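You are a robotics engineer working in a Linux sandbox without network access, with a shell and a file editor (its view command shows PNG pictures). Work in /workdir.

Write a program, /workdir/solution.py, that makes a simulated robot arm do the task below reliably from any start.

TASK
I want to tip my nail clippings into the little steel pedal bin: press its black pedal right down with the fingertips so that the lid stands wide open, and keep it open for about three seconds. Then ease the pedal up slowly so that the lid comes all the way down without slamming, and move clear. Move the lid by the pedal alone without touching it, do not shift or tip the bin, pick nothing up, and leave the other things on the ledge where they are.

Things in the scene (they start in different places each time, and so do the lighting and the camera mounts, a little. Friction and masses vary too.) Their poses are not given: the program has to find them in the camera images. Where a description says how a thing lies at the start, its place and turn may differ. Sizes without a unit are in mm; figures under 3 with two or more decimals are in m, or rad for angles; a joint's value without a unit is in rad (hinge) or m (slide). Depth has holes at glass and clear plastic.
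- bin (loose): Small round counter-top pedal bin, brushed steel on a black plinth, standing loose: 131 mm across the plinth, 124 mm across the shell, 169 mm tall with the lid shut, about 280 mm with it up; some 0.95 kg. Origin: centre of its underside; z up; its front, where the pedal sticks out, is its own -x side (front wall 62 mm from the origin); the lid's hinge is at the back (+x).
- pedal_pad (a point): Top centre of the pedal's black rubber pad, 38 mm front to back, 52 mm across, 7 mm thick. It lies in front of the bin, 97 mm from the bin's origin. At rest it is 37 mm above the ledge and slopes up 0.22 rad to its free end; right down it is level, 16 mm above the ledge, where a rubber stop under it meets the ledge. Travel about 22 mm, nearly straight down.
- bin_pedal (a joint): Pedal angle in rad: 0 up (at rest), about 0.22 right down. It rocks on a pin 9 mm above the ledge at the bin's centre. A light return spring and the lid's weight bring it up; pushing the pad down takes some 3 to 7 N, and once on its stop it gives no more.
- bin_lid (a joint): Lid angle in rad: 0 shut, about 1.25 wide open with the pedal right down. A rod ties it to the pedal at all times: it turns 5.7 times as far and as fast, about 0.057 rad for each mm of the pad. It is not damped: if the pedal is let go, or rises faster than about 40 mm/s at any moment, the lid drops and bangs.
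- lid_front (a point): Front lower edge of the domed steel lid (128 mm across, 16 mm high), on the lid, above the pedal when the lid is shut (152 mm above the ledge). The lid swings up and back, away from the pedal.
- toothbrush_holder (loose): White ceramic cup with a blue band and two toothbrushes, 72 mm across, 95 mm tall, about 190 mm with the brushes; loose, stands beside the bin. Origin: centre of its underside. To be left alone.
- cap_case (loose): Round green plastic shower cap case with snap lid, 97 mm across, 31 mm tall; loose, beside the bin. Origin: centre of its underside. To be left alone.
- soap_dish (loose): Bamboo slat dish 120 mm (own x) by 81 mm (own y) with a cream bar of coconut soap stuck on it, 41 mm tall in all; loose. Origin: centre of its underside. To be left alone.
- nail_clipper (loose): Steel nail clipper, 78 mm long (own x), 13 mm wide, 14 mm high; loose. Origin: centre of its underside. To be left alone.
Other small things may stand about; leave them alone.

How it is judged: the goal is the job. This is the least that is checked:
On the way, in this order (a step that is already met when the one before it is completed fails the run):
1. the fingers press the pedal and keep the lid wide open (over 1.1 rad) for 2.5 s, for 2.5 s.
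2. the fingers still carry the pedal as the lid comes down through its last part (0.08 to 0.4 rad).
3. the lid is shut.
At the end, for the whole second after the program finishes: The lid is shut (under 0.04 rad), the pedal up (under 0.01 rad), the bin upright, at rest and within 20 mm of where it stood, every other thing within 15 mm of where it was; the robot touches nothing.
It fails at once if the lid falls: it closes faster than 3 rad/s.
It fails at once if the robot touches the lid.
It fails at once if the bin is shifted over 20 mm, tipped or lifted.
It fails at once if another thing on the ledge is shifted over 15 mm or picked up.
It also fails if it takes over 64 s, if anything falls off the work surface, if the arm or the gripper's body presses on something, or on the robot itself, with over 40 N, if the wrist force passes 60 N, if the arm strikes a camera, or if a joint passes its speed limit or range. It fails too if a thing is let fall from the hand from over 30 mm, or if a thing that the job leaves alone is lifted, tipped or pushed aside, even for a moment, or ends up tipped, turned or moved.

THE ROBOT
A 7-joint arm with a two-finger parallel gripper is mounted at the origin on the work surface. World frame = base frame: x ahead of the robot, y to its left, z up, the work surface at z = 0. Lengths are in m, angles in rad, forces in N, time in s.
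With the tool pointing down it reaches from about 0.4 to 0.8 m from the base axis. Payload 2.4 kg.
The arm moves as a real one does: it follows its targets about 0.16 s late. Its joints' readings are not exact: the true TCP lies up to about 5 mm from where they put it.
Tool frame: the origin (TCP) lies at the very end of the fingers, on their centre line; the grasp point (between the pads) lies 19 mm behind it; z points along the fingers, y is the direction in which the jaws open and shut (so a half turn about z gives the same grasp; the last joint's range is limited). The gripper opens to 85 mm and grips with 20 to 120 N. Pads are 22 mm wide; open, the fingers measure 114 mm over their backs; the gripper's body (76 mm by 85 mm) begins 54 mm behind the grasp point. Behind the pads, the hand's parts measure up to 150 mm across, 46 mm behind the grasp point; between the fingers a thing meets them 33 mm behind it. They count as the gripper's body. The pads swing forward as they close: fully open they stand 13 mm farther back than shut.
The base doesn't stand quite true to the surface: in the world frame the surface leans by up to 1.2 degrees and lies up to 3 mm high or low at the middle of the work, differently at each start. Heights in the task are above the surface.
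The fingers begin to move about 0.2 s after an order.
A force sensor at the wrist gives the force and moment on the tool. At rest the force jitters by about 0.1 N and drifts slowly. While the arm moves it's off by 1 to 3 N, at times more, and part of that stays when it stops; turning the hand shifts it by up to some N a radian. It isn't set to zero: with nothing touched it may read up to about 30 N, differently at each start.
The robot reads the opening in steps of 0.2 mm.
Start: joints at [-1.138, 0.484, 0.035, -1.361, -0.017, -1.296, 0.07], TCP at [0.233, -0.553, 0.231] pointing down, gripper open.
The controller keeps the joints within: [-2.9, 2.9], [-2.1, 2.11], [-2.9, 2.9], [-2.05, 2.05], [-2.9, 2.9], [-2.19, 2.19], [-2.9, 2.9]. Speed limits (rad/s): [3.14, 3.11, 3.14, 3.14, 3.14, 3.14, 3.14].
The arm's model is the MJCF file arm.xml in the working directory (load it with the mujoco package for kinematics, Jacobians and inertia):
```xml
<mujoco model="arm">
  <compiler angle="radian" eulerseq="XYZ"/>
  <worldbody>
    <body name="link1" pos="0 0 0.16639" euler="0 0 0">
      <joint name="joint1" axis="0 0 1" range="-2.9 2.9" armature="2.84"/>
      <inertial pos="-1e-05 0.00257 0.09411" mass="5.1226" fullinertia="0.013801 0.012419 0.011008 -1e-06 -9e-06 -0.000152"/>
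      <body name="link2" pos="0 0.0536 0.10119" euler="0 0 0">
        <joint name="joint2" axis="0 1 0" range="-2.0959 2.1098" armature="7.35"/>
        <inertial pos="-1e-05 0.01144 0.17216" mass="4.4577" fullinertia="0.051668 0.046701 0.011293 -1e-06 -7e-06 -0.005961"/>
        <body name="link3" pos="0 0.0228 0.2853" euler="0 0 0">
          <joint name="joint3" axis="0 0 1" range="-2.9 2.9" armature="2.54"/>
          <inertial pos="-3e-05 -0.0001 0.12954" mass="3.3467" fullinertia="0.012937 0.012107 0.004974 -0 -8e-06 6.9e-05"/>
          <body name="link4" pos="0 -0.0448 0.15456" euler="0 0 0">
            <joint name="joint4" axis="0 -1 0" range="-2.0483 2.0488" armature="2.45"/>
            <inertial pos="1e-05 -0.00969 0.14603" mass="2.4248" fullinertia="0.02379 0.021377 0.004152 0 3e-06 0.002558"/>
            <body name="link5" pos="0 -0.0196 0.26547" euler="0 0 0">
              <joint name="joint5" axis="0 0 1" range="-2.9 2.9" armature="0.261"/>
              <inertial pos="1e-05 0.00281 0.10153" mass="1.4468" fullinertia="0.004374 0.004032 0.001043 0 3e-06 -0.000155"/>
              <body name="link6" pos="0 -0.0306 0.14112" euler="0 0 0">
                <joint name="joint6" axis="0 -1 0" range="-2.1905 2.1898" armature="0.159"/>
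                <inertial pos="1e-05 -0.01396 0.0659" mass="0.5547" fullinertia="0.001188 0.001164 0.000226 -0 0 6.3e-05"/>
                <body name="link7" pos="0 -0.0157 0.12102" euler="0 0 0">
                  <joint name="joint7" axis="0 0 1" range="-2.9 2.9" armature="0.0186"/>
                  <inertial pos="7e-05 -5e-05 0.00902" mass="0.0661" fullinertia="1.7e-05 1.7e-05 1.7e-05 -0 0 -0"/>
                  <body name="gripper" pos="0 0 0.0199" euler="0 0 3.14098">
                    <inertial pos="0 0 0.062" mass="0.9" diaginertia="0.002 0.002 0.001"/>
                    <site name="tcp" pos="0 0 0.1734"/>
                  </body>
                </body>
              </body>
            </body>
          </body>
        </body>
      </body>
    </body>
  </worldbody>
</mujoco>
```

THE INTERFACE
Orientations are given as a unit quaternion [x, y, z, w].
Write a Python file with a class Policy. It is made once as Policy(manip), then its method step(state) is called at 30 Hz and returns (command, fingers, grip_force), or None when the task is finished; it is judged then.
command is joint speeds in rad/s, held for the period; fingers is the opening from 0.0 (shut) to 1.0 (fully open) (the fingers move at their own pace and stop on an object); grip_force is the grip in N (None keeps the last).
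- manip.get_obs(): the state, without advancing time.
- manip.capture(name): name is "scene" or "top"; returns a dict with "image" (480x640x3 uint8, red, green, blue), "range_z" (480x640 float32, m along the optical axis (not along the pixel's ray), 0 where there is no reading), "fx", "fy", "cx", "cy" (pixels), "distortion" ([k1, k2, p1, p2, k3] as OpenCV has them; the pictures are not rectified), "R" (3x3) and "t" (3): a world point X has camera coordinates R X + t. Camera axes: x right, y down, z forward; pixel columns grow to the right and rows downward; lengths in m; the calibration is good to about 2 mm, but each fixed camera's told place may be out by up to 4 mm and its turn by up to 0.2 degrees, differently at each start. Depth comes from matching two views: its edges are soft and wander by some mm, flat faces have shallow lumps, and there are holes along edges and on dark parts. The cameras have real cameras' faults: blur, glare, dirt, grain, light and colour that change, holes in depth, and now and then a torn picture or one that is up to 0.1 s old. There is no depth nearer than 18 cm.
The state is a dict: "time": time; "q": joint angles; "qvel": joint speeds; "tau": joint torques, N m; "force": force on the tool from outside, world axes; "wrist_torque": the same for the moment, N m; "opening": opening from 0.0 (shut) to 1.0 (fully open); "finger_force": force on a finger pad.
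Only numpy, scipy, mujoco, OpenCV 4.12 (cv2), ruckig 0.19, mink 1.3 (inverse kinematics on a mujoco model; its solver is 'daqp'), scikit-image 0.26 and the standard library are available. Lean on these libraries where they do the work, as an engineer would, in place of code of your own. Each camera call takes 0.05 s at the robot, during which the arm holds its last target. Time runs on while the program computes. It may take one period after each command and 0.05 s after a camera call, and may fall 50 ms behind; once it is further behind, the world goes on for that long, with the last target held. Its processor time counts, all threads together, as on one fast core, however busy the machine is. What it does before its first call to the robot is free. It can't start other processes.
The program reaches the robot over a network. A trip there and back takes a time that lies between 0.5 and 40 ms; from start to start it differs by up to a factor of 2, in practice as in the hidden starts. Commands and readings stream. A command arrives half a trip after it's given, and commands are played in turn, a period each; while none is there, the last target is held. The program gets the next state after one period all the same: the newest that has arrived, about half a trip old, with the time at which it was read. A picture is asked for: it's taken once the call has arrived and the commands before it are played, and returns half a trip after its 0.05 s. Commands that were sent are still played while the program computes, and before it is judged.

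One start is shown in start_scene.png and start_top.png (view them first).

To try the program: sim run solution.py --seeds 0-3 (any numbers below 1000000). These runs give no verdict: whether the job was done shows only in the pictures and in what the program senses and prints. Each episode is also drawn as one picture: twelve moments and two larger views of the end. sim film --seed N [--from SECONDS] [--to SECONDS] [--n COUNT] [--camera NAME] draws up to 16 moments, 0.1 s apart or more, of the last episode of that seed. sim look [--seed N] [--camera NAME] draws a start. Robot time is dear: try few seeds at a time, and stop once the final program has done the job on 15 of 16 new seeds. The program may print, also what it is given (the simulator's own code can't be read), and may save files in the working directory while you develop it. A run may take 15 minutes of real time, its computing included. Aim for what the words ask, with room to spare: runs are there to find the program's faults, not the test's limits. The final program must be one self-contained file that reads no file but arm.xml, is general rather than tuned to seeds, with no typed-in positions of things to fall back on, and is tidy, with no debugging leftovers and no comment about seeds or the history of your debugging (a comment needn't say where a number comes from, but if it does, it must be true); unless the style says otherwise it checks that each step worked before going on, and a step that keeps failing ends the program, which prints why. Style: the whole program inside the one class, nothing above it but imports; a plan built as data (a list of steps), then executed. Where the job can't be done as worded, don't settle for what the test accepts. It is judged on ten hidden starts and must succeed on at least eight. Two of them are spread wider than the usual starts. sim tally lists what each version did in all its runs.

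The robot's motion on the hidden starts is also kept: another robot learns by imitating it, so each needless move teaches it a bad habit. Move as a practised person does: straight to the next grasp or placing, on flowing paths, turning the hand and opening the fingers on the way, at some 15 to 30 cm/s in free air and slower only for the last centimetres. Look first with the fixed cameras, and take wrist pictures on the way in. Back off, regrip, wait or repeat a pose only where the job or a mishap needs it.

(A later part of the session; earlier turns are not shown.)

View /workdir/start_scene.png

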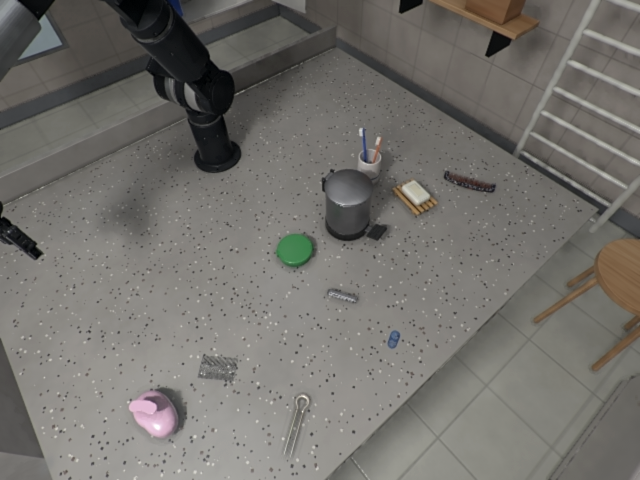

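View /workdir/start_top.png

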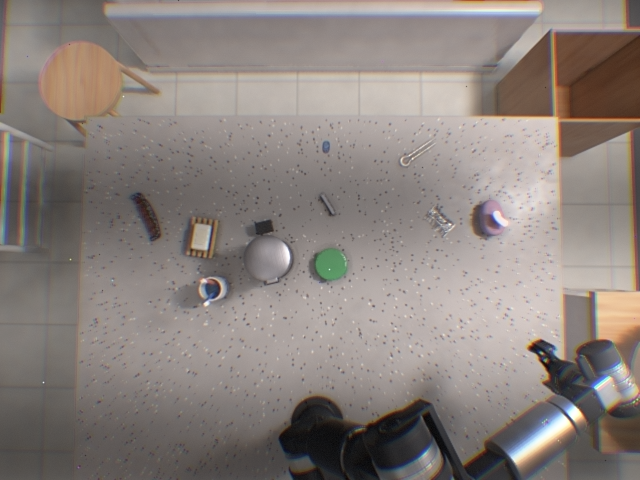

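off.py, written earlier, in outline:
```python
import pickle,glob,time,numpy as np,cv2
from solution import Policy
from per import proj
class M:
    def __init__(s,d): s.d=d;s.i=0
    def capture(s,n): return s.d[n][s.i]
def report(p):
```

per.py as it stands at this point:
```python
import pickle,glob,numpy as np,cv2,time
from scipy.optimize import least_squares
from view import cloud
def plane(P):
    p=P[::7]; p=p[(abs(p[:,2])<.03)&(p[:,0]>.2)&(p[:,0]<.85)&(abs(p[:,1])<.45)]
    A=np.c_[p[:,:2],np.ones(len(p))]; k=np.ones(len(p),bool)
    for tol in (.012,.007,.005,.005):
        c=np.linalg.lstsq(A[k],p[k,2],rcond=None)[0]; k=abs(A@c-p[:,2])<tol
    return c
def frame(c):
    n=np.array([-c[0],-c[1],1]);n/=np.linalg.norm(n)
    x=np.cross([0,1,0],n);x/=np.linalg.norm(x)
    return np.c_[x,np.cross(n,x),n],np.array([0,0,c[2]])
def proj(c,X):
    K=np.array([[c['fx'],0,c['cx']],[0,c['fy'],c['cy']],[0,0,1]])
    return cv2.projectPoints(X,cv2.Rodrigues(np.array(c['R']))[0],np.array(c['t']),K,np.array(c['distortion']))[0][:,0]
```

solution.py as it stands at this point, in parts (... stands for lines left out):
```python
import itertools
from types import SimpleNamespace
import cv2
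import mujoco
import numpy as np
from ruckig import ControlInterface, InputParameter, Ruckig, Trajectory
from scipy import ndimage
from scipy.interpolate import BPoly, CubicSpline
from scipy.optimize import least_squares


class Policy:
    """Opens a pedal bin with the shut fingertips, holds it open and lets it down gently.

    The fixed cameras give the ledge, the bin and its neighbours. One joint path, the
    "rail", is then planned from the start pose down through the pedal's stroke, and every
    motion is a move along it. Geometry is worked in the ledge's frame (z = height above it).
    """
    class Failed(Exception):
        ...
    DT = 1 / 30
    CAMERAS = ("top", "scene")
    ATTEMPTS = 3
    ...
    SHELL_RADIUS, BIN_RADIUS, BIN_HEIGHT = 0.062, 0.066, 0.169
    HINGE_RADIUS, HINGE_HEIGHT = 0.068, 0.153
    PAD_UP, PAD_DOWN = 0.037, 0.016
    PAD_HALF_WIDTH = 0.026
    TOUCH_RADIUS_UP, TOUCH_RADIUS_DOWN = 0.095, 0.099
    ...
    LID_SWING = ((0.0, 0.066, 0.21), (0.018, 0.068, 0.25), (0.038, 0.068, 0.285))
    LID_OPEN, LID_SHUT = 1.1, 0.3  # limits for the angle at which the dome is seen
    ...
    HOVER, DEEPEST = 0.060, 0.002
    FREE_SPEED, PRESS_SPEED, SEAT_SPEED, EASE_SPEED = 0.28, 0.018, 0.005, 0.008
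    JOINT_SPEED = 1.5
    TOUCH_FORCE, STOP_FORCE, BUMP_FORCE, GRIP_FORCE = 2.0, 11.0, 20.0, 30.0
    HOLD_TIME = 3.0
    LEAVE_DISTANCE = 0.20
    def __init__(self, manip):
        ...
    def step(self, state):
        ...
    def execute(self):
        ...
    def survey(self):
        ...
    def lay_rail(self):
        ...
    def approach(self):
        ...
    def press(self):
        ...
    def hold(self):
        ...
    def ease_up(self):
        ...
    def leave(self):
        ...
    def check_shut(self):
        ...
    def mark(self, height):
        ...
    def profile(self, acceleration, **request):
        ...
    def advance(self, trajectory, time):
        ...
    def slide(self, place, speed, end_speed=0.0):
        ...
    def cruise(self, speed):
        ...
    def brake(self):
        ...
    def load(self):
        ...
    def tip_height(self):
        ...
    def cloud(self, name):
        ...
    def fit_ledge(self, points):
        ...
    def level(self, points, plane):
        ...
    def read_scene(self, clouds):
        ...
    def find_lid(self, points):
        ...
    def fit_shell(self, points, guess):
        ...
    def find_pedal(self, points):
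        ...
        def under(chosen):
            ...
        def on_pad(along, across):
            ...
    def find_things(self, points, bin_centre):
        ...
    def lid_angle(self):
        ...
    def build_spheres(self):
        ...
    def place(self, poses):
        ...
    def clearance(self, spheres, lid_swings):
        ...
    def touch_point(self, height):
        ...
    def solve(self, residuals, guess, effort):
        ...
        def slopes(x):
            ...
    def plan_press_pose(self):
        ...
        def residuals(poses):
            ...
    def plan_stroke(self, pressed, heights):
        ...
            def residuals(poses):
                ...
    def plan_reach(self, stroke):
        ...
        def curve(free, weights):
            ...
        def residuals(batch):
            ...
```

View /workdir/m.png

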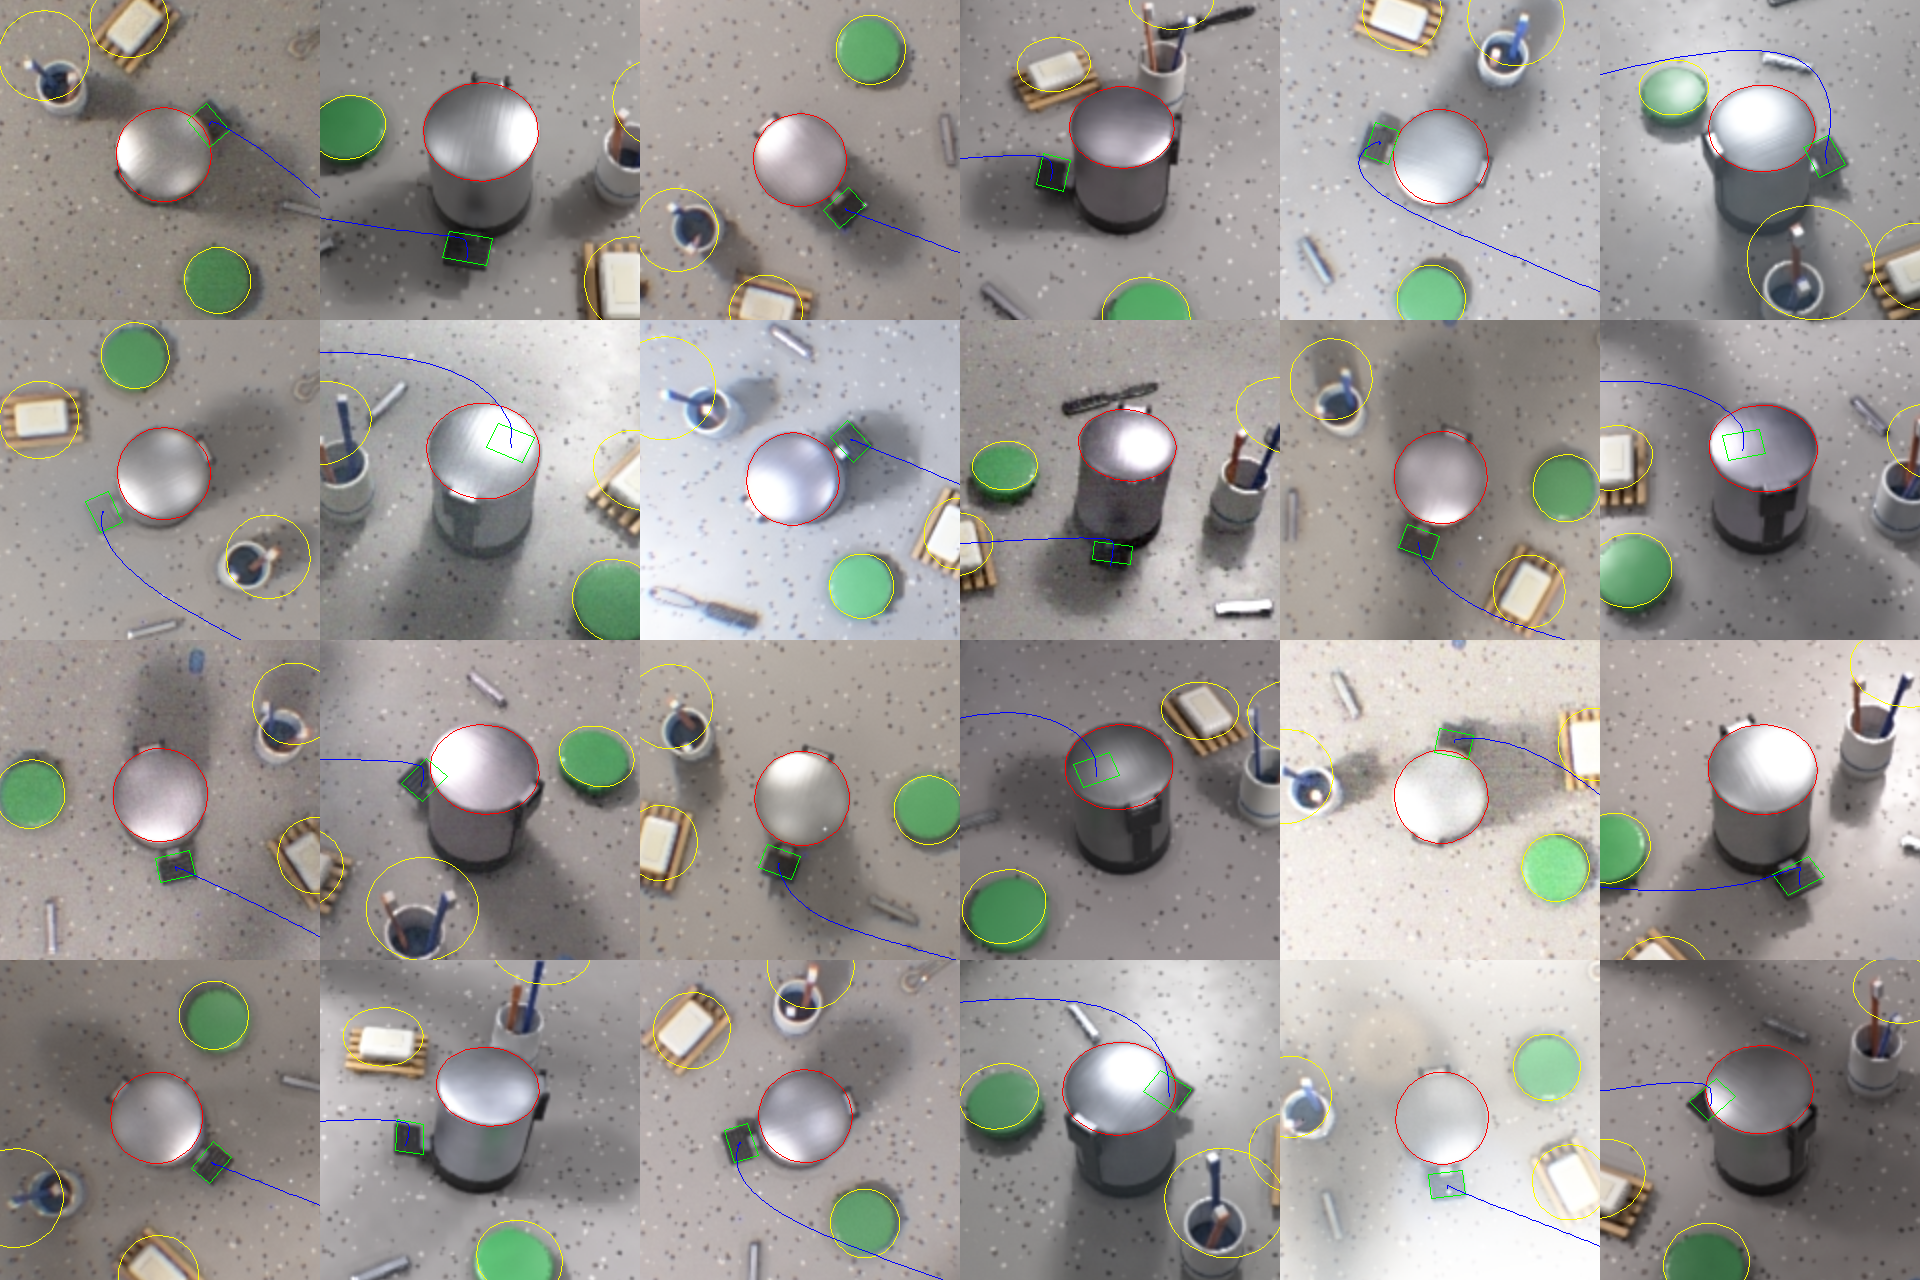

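```bash
cd /workdir; cat > mkdbg.py <<'E'
s=open('solution.py').read()
s=s.replace('class Policy:','class Base:')+'''

import pickle
class Policy(Base):
    def __init__(self,m):
        super().__init__(m); self.log=[]; self.shots=[]
        outer=self
        class W:
            def capture(s,n):
                c=m.capture(n); outer.shots.append((outer.state['time'],n,c)); return c
        self.manip=W()
    def step(self,st):
        r=super().step(st)
        if hasattr(self,'rail'):
            self.log.append(dict(st,target=self.target,motion=self.motion,tip=self.place(st['q']).tip[0],ttip=self.place(self.target).tip[0]))
        if r is None:
            pickle.dump(dict(log=self.log,shots=self.shots,centre=self.centre,front=self.front,axes=self.ledge_axes,origin=self.ledge_origin),open('data/r_%.3f_%.3f.pkl'%tuple(self.centre),'wb'))
        return r
'''
open('dbg.py','w').write(s)
E
python mkdbg.py; sim run dbg.py --seeds 0-3
cat > stress.py <<'E'
from off import *
import sys
rng=np.random.default_rng(0)
p=Policy(None); p.ledge_axes=np.eye(3); p.ledge_origin=np.zeros(3)
for r in (.44,.48,.62,.66,.69):
  for hd in (0,25,-25,60,90,135,165,180,-160,-90):
    b=rng.uniform(-.3,.4); p.centre=r*np.array([np.cos(b),np.sin(b)]); h=b+np.radians(hd); p.front=np.array([np.cos(h),np.sin(h)])
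    s=rng.choice([-1,1]); T=[]
    for a,d,R,H in ((s*rng.uniform(1.3,2.3),rng.uniform(.16,.2),.055,.2),(-s*rng.uniform(1.3,2),.17,.05,.031),(s*rng.uniform(.8,1.1),.2,.06,.041)):
        T.append([*(p.centre+d*np.array([np.cos(h+a),np.sin(h+a)])),R,H])
    p.things=np.array(T); p.target=np.array([-1.138, 0.484, 0.035, -1.361, -0.017, -1.296, 0.07])
    try: p.lay_rail(); print(r,hd,report(p))
    except p.Failed as e: print(r,hd,'FAIL',e)
E
OMP_NUM_THREADS=1 python stress.py
```

```text
seed 0: ran (18.51 s, 0.26 s of it while the program computed)
  peaks (forces smoothed over 0.04 s; joint_speed as a share of its limit): {'wrist_N': 16.78, 'joint_speed': 0.23}
  printed:
    Bin at [ 0.644 -0.043], pedal heading 116 deg.
    touch 0.034179258772874144 stop 0.01261428828572067
    top 108 [1.1815603  1.33321395 1.36765637]
    scene 768 [1.32545732 1.38625968 1.44998888]
    lid 1.3767457840317223 load 16.55232117766324
    top 527 [0.10590454 0.16745293 0.22891212]
    scene 585 [0.08962433 0.1614906  0.227071  ]
    lid 0.16464713841472198
    Done: the lid was held open and let down gently.
seed 1: ran (18.07 s, 0.26 s of it while the program computed)
  peaks (forces smoothed over 0.04 s; joint_speed as a share of its limit): {'wrist_N': 16.31, 'joint_speed': 0.2}
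  printed:
    Bin at [0.577 0.036], pedal heading 73 deg.
    touch 0.03891003585368086 stop 0.017604459578524634
    top 232 [1.29504619 1.35056532 1.41339382]
    scene 396 [1.32689871 1.37271152 1.42708357]
    lid 1.3659101915587688 load 15.813061037570609
    top 490 [0.1079509  0.18213219 0.25503182]
    scene 484 [0.08282898 0.14161066 0.20387745]
    lid 0.1620162009074793
    Done: the lid was held open and let down gently.
seed 2: ran (17.92 s, 0.23 s of it while the program computed)
  peaks (forces smoothed over 0.04 s; joint_speed as a share of its limit): {'wrist_N': 15.34, 'joint_speed': 0.11}
  printed:
    Bin at [ 0.618 -0.051], pedal heading -50 deg.
    touch 0.03395686989839297 stop 0.014123882261561888
    top 310 [1.27925775 1.34631877 1.39542562]
    scene 210 [1.1245228  1.158672   1.19359833]
    lid 1.3019798590177982 load 14.9270135674225
    top 531 [0.07757374 0.16904015 0.24305991]
    scene 755 [0.08548417 0.14877357 0.2120807 ]
    lid 0.15607117679127938
    Done: the lid was held open and let down gently.
seed 3: ran (18.11 s, 0.23 s of it while the program computed)
  peaks (forces smoothed over 0.04 s; joint_speed as a share of its limit): {'wrist_N': 18.24, 'joint_speed': 0.21}
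  printed:
    Bin at [0.519 0.041], pedal heading -137 deg.
    touch 0.0326528152489316 stop 0.011080207275641435
    top 171 [1.17074915 1.3273373  1.37598329]
    scene 248 [1.29621225 1.34905288 1.40892268]
    lid 1.338669113935226 load 17.450627390275635
    top 529 [0.0850461  0.14612718 0.25001979]
    scene 508 [0.1052205  0.15706682 0.22121332]
    lid 0.15403916880945168
    Done: the lid was held open and let down gently.
seed 0 drawn, picture: /workdir/pics/film_16_0.png
seed 1 drawn, picture: /workdir/pics/film_16_1.png
seed 2 drawn, picture: /workdir/pics/film_16_2.png
seed 3 drawn, picture: /workdir/pics/film_16_3.png
4 run
0.44 0 tilt 22 q [ 0.19  0.83  0.01 -1.4   0.01 -1.29  0.05] room tip 11 hand 20 arm 43 | reach room 48 len 0.79 zmax 0.23 v 0.28 curv 5
0.44 25 tilt 22 q [ 0.32  0.82 -0.01 -1.45 -0.08 -1.25 -0.21] room tip 11 hand 20 arm 43 | reach room 25 len 0.87 zmax 0.24 v 0.28 curv 7
0.44 -25 tilt 22 q [-0.36  0.82 -0.03 -1.42  0.15 -1.27  0.28] room tip 11 hand 20 arm 43 | reach room 36 len 0.54 zmax 0.23 v 0.28 curv 5
0.44 60 tilt 22 q [ 0.52  0.76 -0.12 -1.61 -0.13 -1.12 -0.62] room tip 11 hand 20 arm 43 | reach room 26 len 0.89 zmax 0.23 v 0.28 curv 11
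0.44 90 tilt 25 q [ 0.79  0.74 -0.24 -1.72 -0.09 -1.07 -1.01] room tip 12 hand 20 arm 44 | reach room 25 len 0.90 zmax 0.24 v 0.28 curv 11
0.44 135 tilt 32 q [ 1.16  0.77 -0.51 -1.94 -0.09 -0.89 -1.54] room tip 13 hand 18 arm 49 | reach room 36 len 0.82 zmax 0.23 v 0.28 curv 9
0.44 165 tilt 51 q [ 1.45  1.05 -0.69 -1.95 -0.09 -0.9   1.21] room tip 11 hand 18 arm 69 | reach room 37 len 0.77 zmax 0.23 v 0.28 curv 12
0.44 180 tilt 57 q [ 1.42  1.41 -0.99 -1.95  0.37 -0.87  0.08] room tip 19 hand 17 arm 73 | reach room 37 len 0.66 zmax 0.23 v 0.28 curv 8
0.44 -160 tilt 44 q [-0.2   0.81 -0.54 -1.95  1.04 -1.31  1.83] room tip 18 hand 18 arm 72 | reach room 60 len 0.60 zmax 0.23 v 0.28 curv 4
0.44 -90 tilt 23 q [ 0.1   0.71 -0.28 -1.71  0.54 -1.1   0.8 ] room tip 11 hand 20 arm 44 | reach room 88 len 0.68 zmax 0.23 v 0.28 curv 2
0.48 0 tilt 22 q [-0.18  0.9   0.06 -1.26 -0.02 -1.37  0.07] room tip 11 hand 20 arm 43 | reach room 42 len 0.65 zmax 0.23 v 0.28 curv 6
0.48 25 tilt 22 q [-0.01  0.88  0.04 -1.32 -0.12 -1.33 -0.19] room tip 11 hand 20 arm 43 | reach room 24 len 0.76 zmax 0.24 v 0.28 curv 8
0.48 -25 tilt 22 q [-0.28  0.87  0.07 -1.3   0.08 -1.33  0.34] room tip 11 hand 20 arm 43 | reach room 47 len 0.61 zmax 0.23 v 0.28 curv 4
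0.48 60 tilt 22 q [ 0.39  0.8  -0.06 -1.52 -0.2  -1.15 -0.59] room tip 11 hand 20 arm 43 | reach room 26 len 0.88 zmax 0.23 v 0.28 curv 11
0.48 90 tilt 24 q [ 0.95  0.76 -0.19 -1.64 -0.15 -1.08 -1.  ] room tip 12 hand 20 arm 44 | reach room 27 len 1.00 zmax 0.24 v 0.28 curv 11
0.48 135 tilt 31 q [ 1.12  0.76 -0.44 -1.87 -0.18 -0.9  -1.52] room tip 12 hand 18 arm 48 | reach room 35 len 0.85 zmax 0.23 v 0.28 curv 8
0.48 165 tilt 47 q [ 0.93  0.98 -0.65 -1.95 -0.17 -0.85  0.56] room tip 18 hand 19 arm 61 | reach room 38 len 0.63 zmax 0.23 v 0.28 curv 9
0.48 180 tilt 50 q [ 0.34  0.94 -0.69 -1.95  1.3  -1.48 -1.13] room tip 19 hand 19 arm 55 | reach room 79 len 0.78 zmax 0.23 v 0.28 curv 1
0.48 -160 tilt 42 q [ 0.02  0.73 -0.36 -1.92  0.99 -1.19  2.  ] room tip 18 hand 18 arm 71 | reach room 88 len 0.72 zmax 0.23 v 0.28 curv 2
0.48 -90 tilt 23 q [-0.16  0.7  -0.13 -1.66  0.48 -1.07  0.9 ] room tip 11 hand 20 arm 43 | reach room 80 len 0.63 zmax 0.23 v 0.28 curv 3
0.62 0 tilt 36 q [ 0.32  1.26  0.13 -0.65 -0.57 -1.69  0.08] room tip 13 hand 17 arm 35 | reach room 45 len 0.94 zmax 0.23 v 0.28 curv 9
0.62 25 tilt 24 q [ 0.51  1.17  0.11 -0.74 -0.33 -1.59 -0.22] room tip 11 hand 20 arm 43 | reach room 28 len 1.12 zmax 0.24 v 0.28 curv 7
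0.62 -25 tilt 33 q [-0.4   1.05  0.37 -0.97  0.23 -1.35  0.41] room tip 12 hand 17 arm 50 | reach room 52 len 0.78 zmax 0.23 v 0.28 curv 3
0.62 60 tilt 22 q [ 0.16  1.01  0.01 -1.09 -0.32 -1.31 -0.64] room tip 11 hand 20 arm 43 | reach room 24 len 0.89 zmax 0.23 v 0.28 curv 13
0.62 90 tilt 22 q [ 0.63  0.86  0.   -1.4  -0.4  -1.09 -0.97] room tip 11 hand 20 arm 43 | reach room 37 len 0.99 zmax 0.23 v 0.28 curv 8
0.62 135 tilt 26 q [ 0.88  0.74 -0.15 -1.72 -0.46 -0.84  1.62] room tip 12 hand 20 arm 45 | reach room 37 len 0.94 zmax 0.23 v 0.28 curv 4
0.62 165 tilt 23 q [ 0.58  0.77 -0.64 -1.92  0.29 -0.33  0.4 ] room tip 12 hand 20 arm 43 | reach room 43 len 0.64 zmax 0.23 v 0.28 curv 5
0.62 180 tilt 31 q [ 1.19  0.91 -0.76 -1.91  0.15 -0.34  0.49] room tip 12 hand 18 arm 42 | reach room 64 len 0.82 zmax 0.23 v 0.28 curv 1
0.62 -160 tilt 28 q [-0.21  0.67 -0.24 -1.77  0.9  -0.85 -1.45] room tip 12 hand 19 arm 47 | reach room 69 len 0.62 zmax 0.23 v 0.28 curv 3
0.62 -90 tilt 22 q [-0.37  0.83  0.1  -1.35  0.33 -1.1   1.13] room tip 11 hand 20 arm 43 | reach room 80 len 0.66 zmax 0.23 v 0.28 curv 3
0.66 0 tilt 45 q [-0.46  1.37  0.76 -0.4  -0.01 -1.78  0.23] room tip 12 hand 17 arm 35 | reach room 42 len 0.81 zmax 0.23 v 0.28 curv 5
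0.66 25 tilt 25 q [ 0.6   1.35  0.01 -0.4  -0.31 -1.72  2.8 ] room tip 12 hand 20 arm 45 | reach room 26 len 1.16 zmax 0.24 v 0.28 curv 11
0.66 -25 tilt 47 q [-0.31  1.14  0.36 -0.89  0.5  -1.3  -0.51] room tip 19 hand 19 arm 71 | reach room 63 len 0.89 zmax 0.23 v 0.28 curv 2
0.66 60 tilt 25 q [ 0.08  1.01  0.09 -1.1  -0.52 -1.23 -0.58] room tip 12 hand 20 arm 44 | reach room 24 len 0.87 zmax 0.24 v 0.28 curv 14
0.66 90 tilt 22 q [ 0.68  0.9   0.01 -1.31 -0.43 -1.08 -0.99] room tip 11 hand 20 arm 43 | reach room 22 len 1.08 zmax 0.25 v 0.28 curv 7
0.66 135 tilt 25 q [ 0.21  0.77 -0.11 -1.64 -0.48 -0.84  1.58] room tip 12 hand 20 arm 44 | reach room 36 len 0.70 zmax 0.23 v 0.28 curv 7
0.66 165 tilt 37 q [ 0.37  0.63 -0.23 -1.95  1.47 -0.6  -0.49] room tip 18 hand 19 arm 72 | reach room 64 len 0.91 zmax 0.23 v 0.28 curv 1
0.66 180 tilt 39 q [-0.04  0.71 -0.23 -1.79  1.19 -0.88 -0.58] room tip 18 hand 18 arm 70 | reach room 71 len 0.77 zmax 0.23 v 0.28 curv 2
0.66 -160 tilt 28 q [ 0.    0.67 -0.05 -1.71  0.73 -0.79 -1.28] room tip 12 hand 19 arm 47 | reach room 103 len 0.80 zmax 0.23 v 0.28 curv 1
0.66 -90 tilt 22 q [-0.33  0.9   0.07 -1.21  0.35 -1.15  1.16] room tip 11 hand 20 arm 43 | reach room 83 len 0.69 zmax 0.23 v 0.28 curv 2
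0.69 0 tilt 34 q [-0.16  1.41  1.45 -0.57 -0.78 -1.72 -0.25] room tip 18 hand 4 arm 7 | reach room 22 len 1.12 zmax 0.25 v 0.28 curv 9
0.69 25 tilt 34 q [ 0.29  1.28  0.16 -0.62 -0.7  -1.54 -0.24] room tip 13 hand 17 arm 51 | reach room 27 len 1.00 zmax 0.23 v 0.28 curv 13
0.69 -25 tilt 44 q [-0.39  1.24  0.39 -0.64  0.39 -1.44  2.7 ] room tip 19 hand 19 arm 70 | reach room 59 len 0.84 zmax 0.23 v 0.28 curv 3
0.69 60 tilt 28 q [ 0.54  1.01  0.13 -1.12 -0.66 -1.16 -0.54] room tip 12 hand 19 arm 46 | reach room 25 len 1.10 zmax 0.23 v 0.28 curv 10
0.69 90 tilt 22 q [ 0.61  0.97 -0.02 -1.18 -0.39 -1.13 -1.05] room tip 11 hand 20 arm 43 | reach room 26 len 1.06 zmax 0.24 v 0.28 curv 8
0.69 135 tilt 23 q [ 0.16  0.77 -0.12 -1.62 -0.47 -0.76  1.51] room tip 11 hand 20 arm 43 | reach room 37 len 0.70 zmax 0.23 v 0.28 curv 6
0.69 165 tilt 33 q [ 0.76  0.81 -0.22 -1.69 -0.61 -0.78 -1.83] room tip 13 hand 18 arm 50 | reach room 50 len 0.87 zmax 0.23 v 0.28 curv 3
0.69 180 tilt 33 q [ 0.8   0.77 -0.33 -1.84 -0.71 -0.5  -1.98] room tip 13 hand 18 arm 50 | reach room 60 len 0.85 zmax 0.23 v 0.28 curv 2
0.69 -160 tilt 26 q [-0.22  0.68 -0.05 -1.67  0.69 -0.72 -1.17] room tip 12 hand 20 arm 45 | reach room 75 len 0.69 zmax 0.23 v 0.28 curv 2
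0.69 -90 tilt 23 q [-0.14  0.91  0.19 -1.19  0.28 -1.09  1.22] room tip 11 hand 20 arm 43 | reach room 85 len 0.84 zmax 0.23 v 0.28 curv 1
```

View /workdir/pics/film_16_1.png

```bash
cd /workdir; cat > plot.py <<'E'
import pickle,glob,sys,os,numpy as np,cv2
ims=[]
for f in sorted(glob.glob('data/r_*'),key=os.path.getmtime)[-int(sys.argv[1]):]:
    d=pickle.load(open(f,'rb')); L=d['log']; t=np.array([l['time'] for l in L]); F=np.array([l['force'] for l in L]); tip=np.array([l['tip'] for l in L]); tt=np.array([l['ttip'] for l in L])
    i=np.argmax(tt[:,2]<.046); F=F-F[i]
    im=np.full((420,1800,3),255,'u1')
    for g in range(-5,25,5): cv2.line(im,(0,320-g*15),(1800,320-g*15),(200,200,200))
    for g in range(20): cv2.line(im,(g*100,0),(g*100,420),(230,230,230))
    def pl(y,c): cv2.polylines(im,[np.c_[t*100,320-y*15].clip(-1e4,1e4).astype('i4')],False,c)
    pl(F[:,0],(0,160,0));pl(F[:,1],(200,150,0));pl(F[:,2],(0,0,255));pl(tip[:,2]*300,(0,0,0));pl(tt[:,2]*300,(150,150,150))
    v=np.gradient(tip[:,2],t); pl(v*200,(255,0,255))
    k=(tip[:,2]<.04); print(f,'max rise',v[k].max(),'xy err',(tip-tt)[k][:,:2].__abs__().max(), 'dF free',np.linalg.norm(F[:i]-F[0],axis=1).max())
    ims.append(im)
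cv2.imwrite('m.png',np.vstack(ims))
E
python plot.py 4
```

View /workdir/m.png

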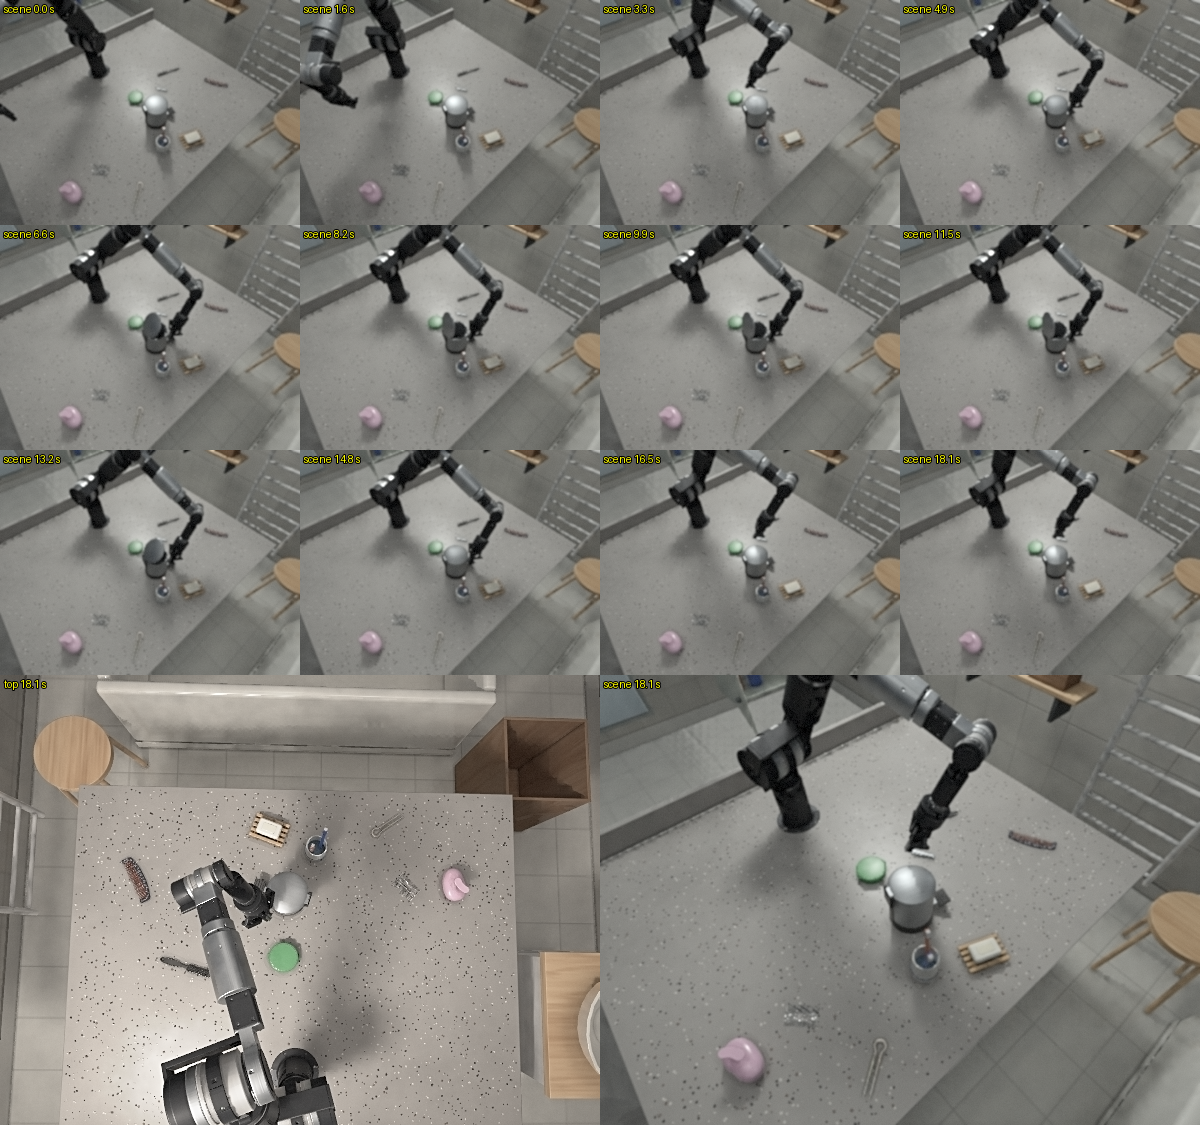

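```text
data/r_0.519_0.041.pkl max rise 0.028918937538940148 xy err 0.0014121794610467142 dF free 3.276607974797391
data/r_0.618_-0.051.pkl max rise 0.015777640226611156 xy err 0.0010242862450975249 dF free 3.4736882611646744
data/r_0.577_0.036.pkl max rise 0.014704685555582853 xy err 0.0017559135942714077 dF free 5.516062943415913
data/r_0.644_-0.043.pkl max rise 0.020246787147011336 xy err 0.0013423313991744457 dF free 7.176121235867356
```

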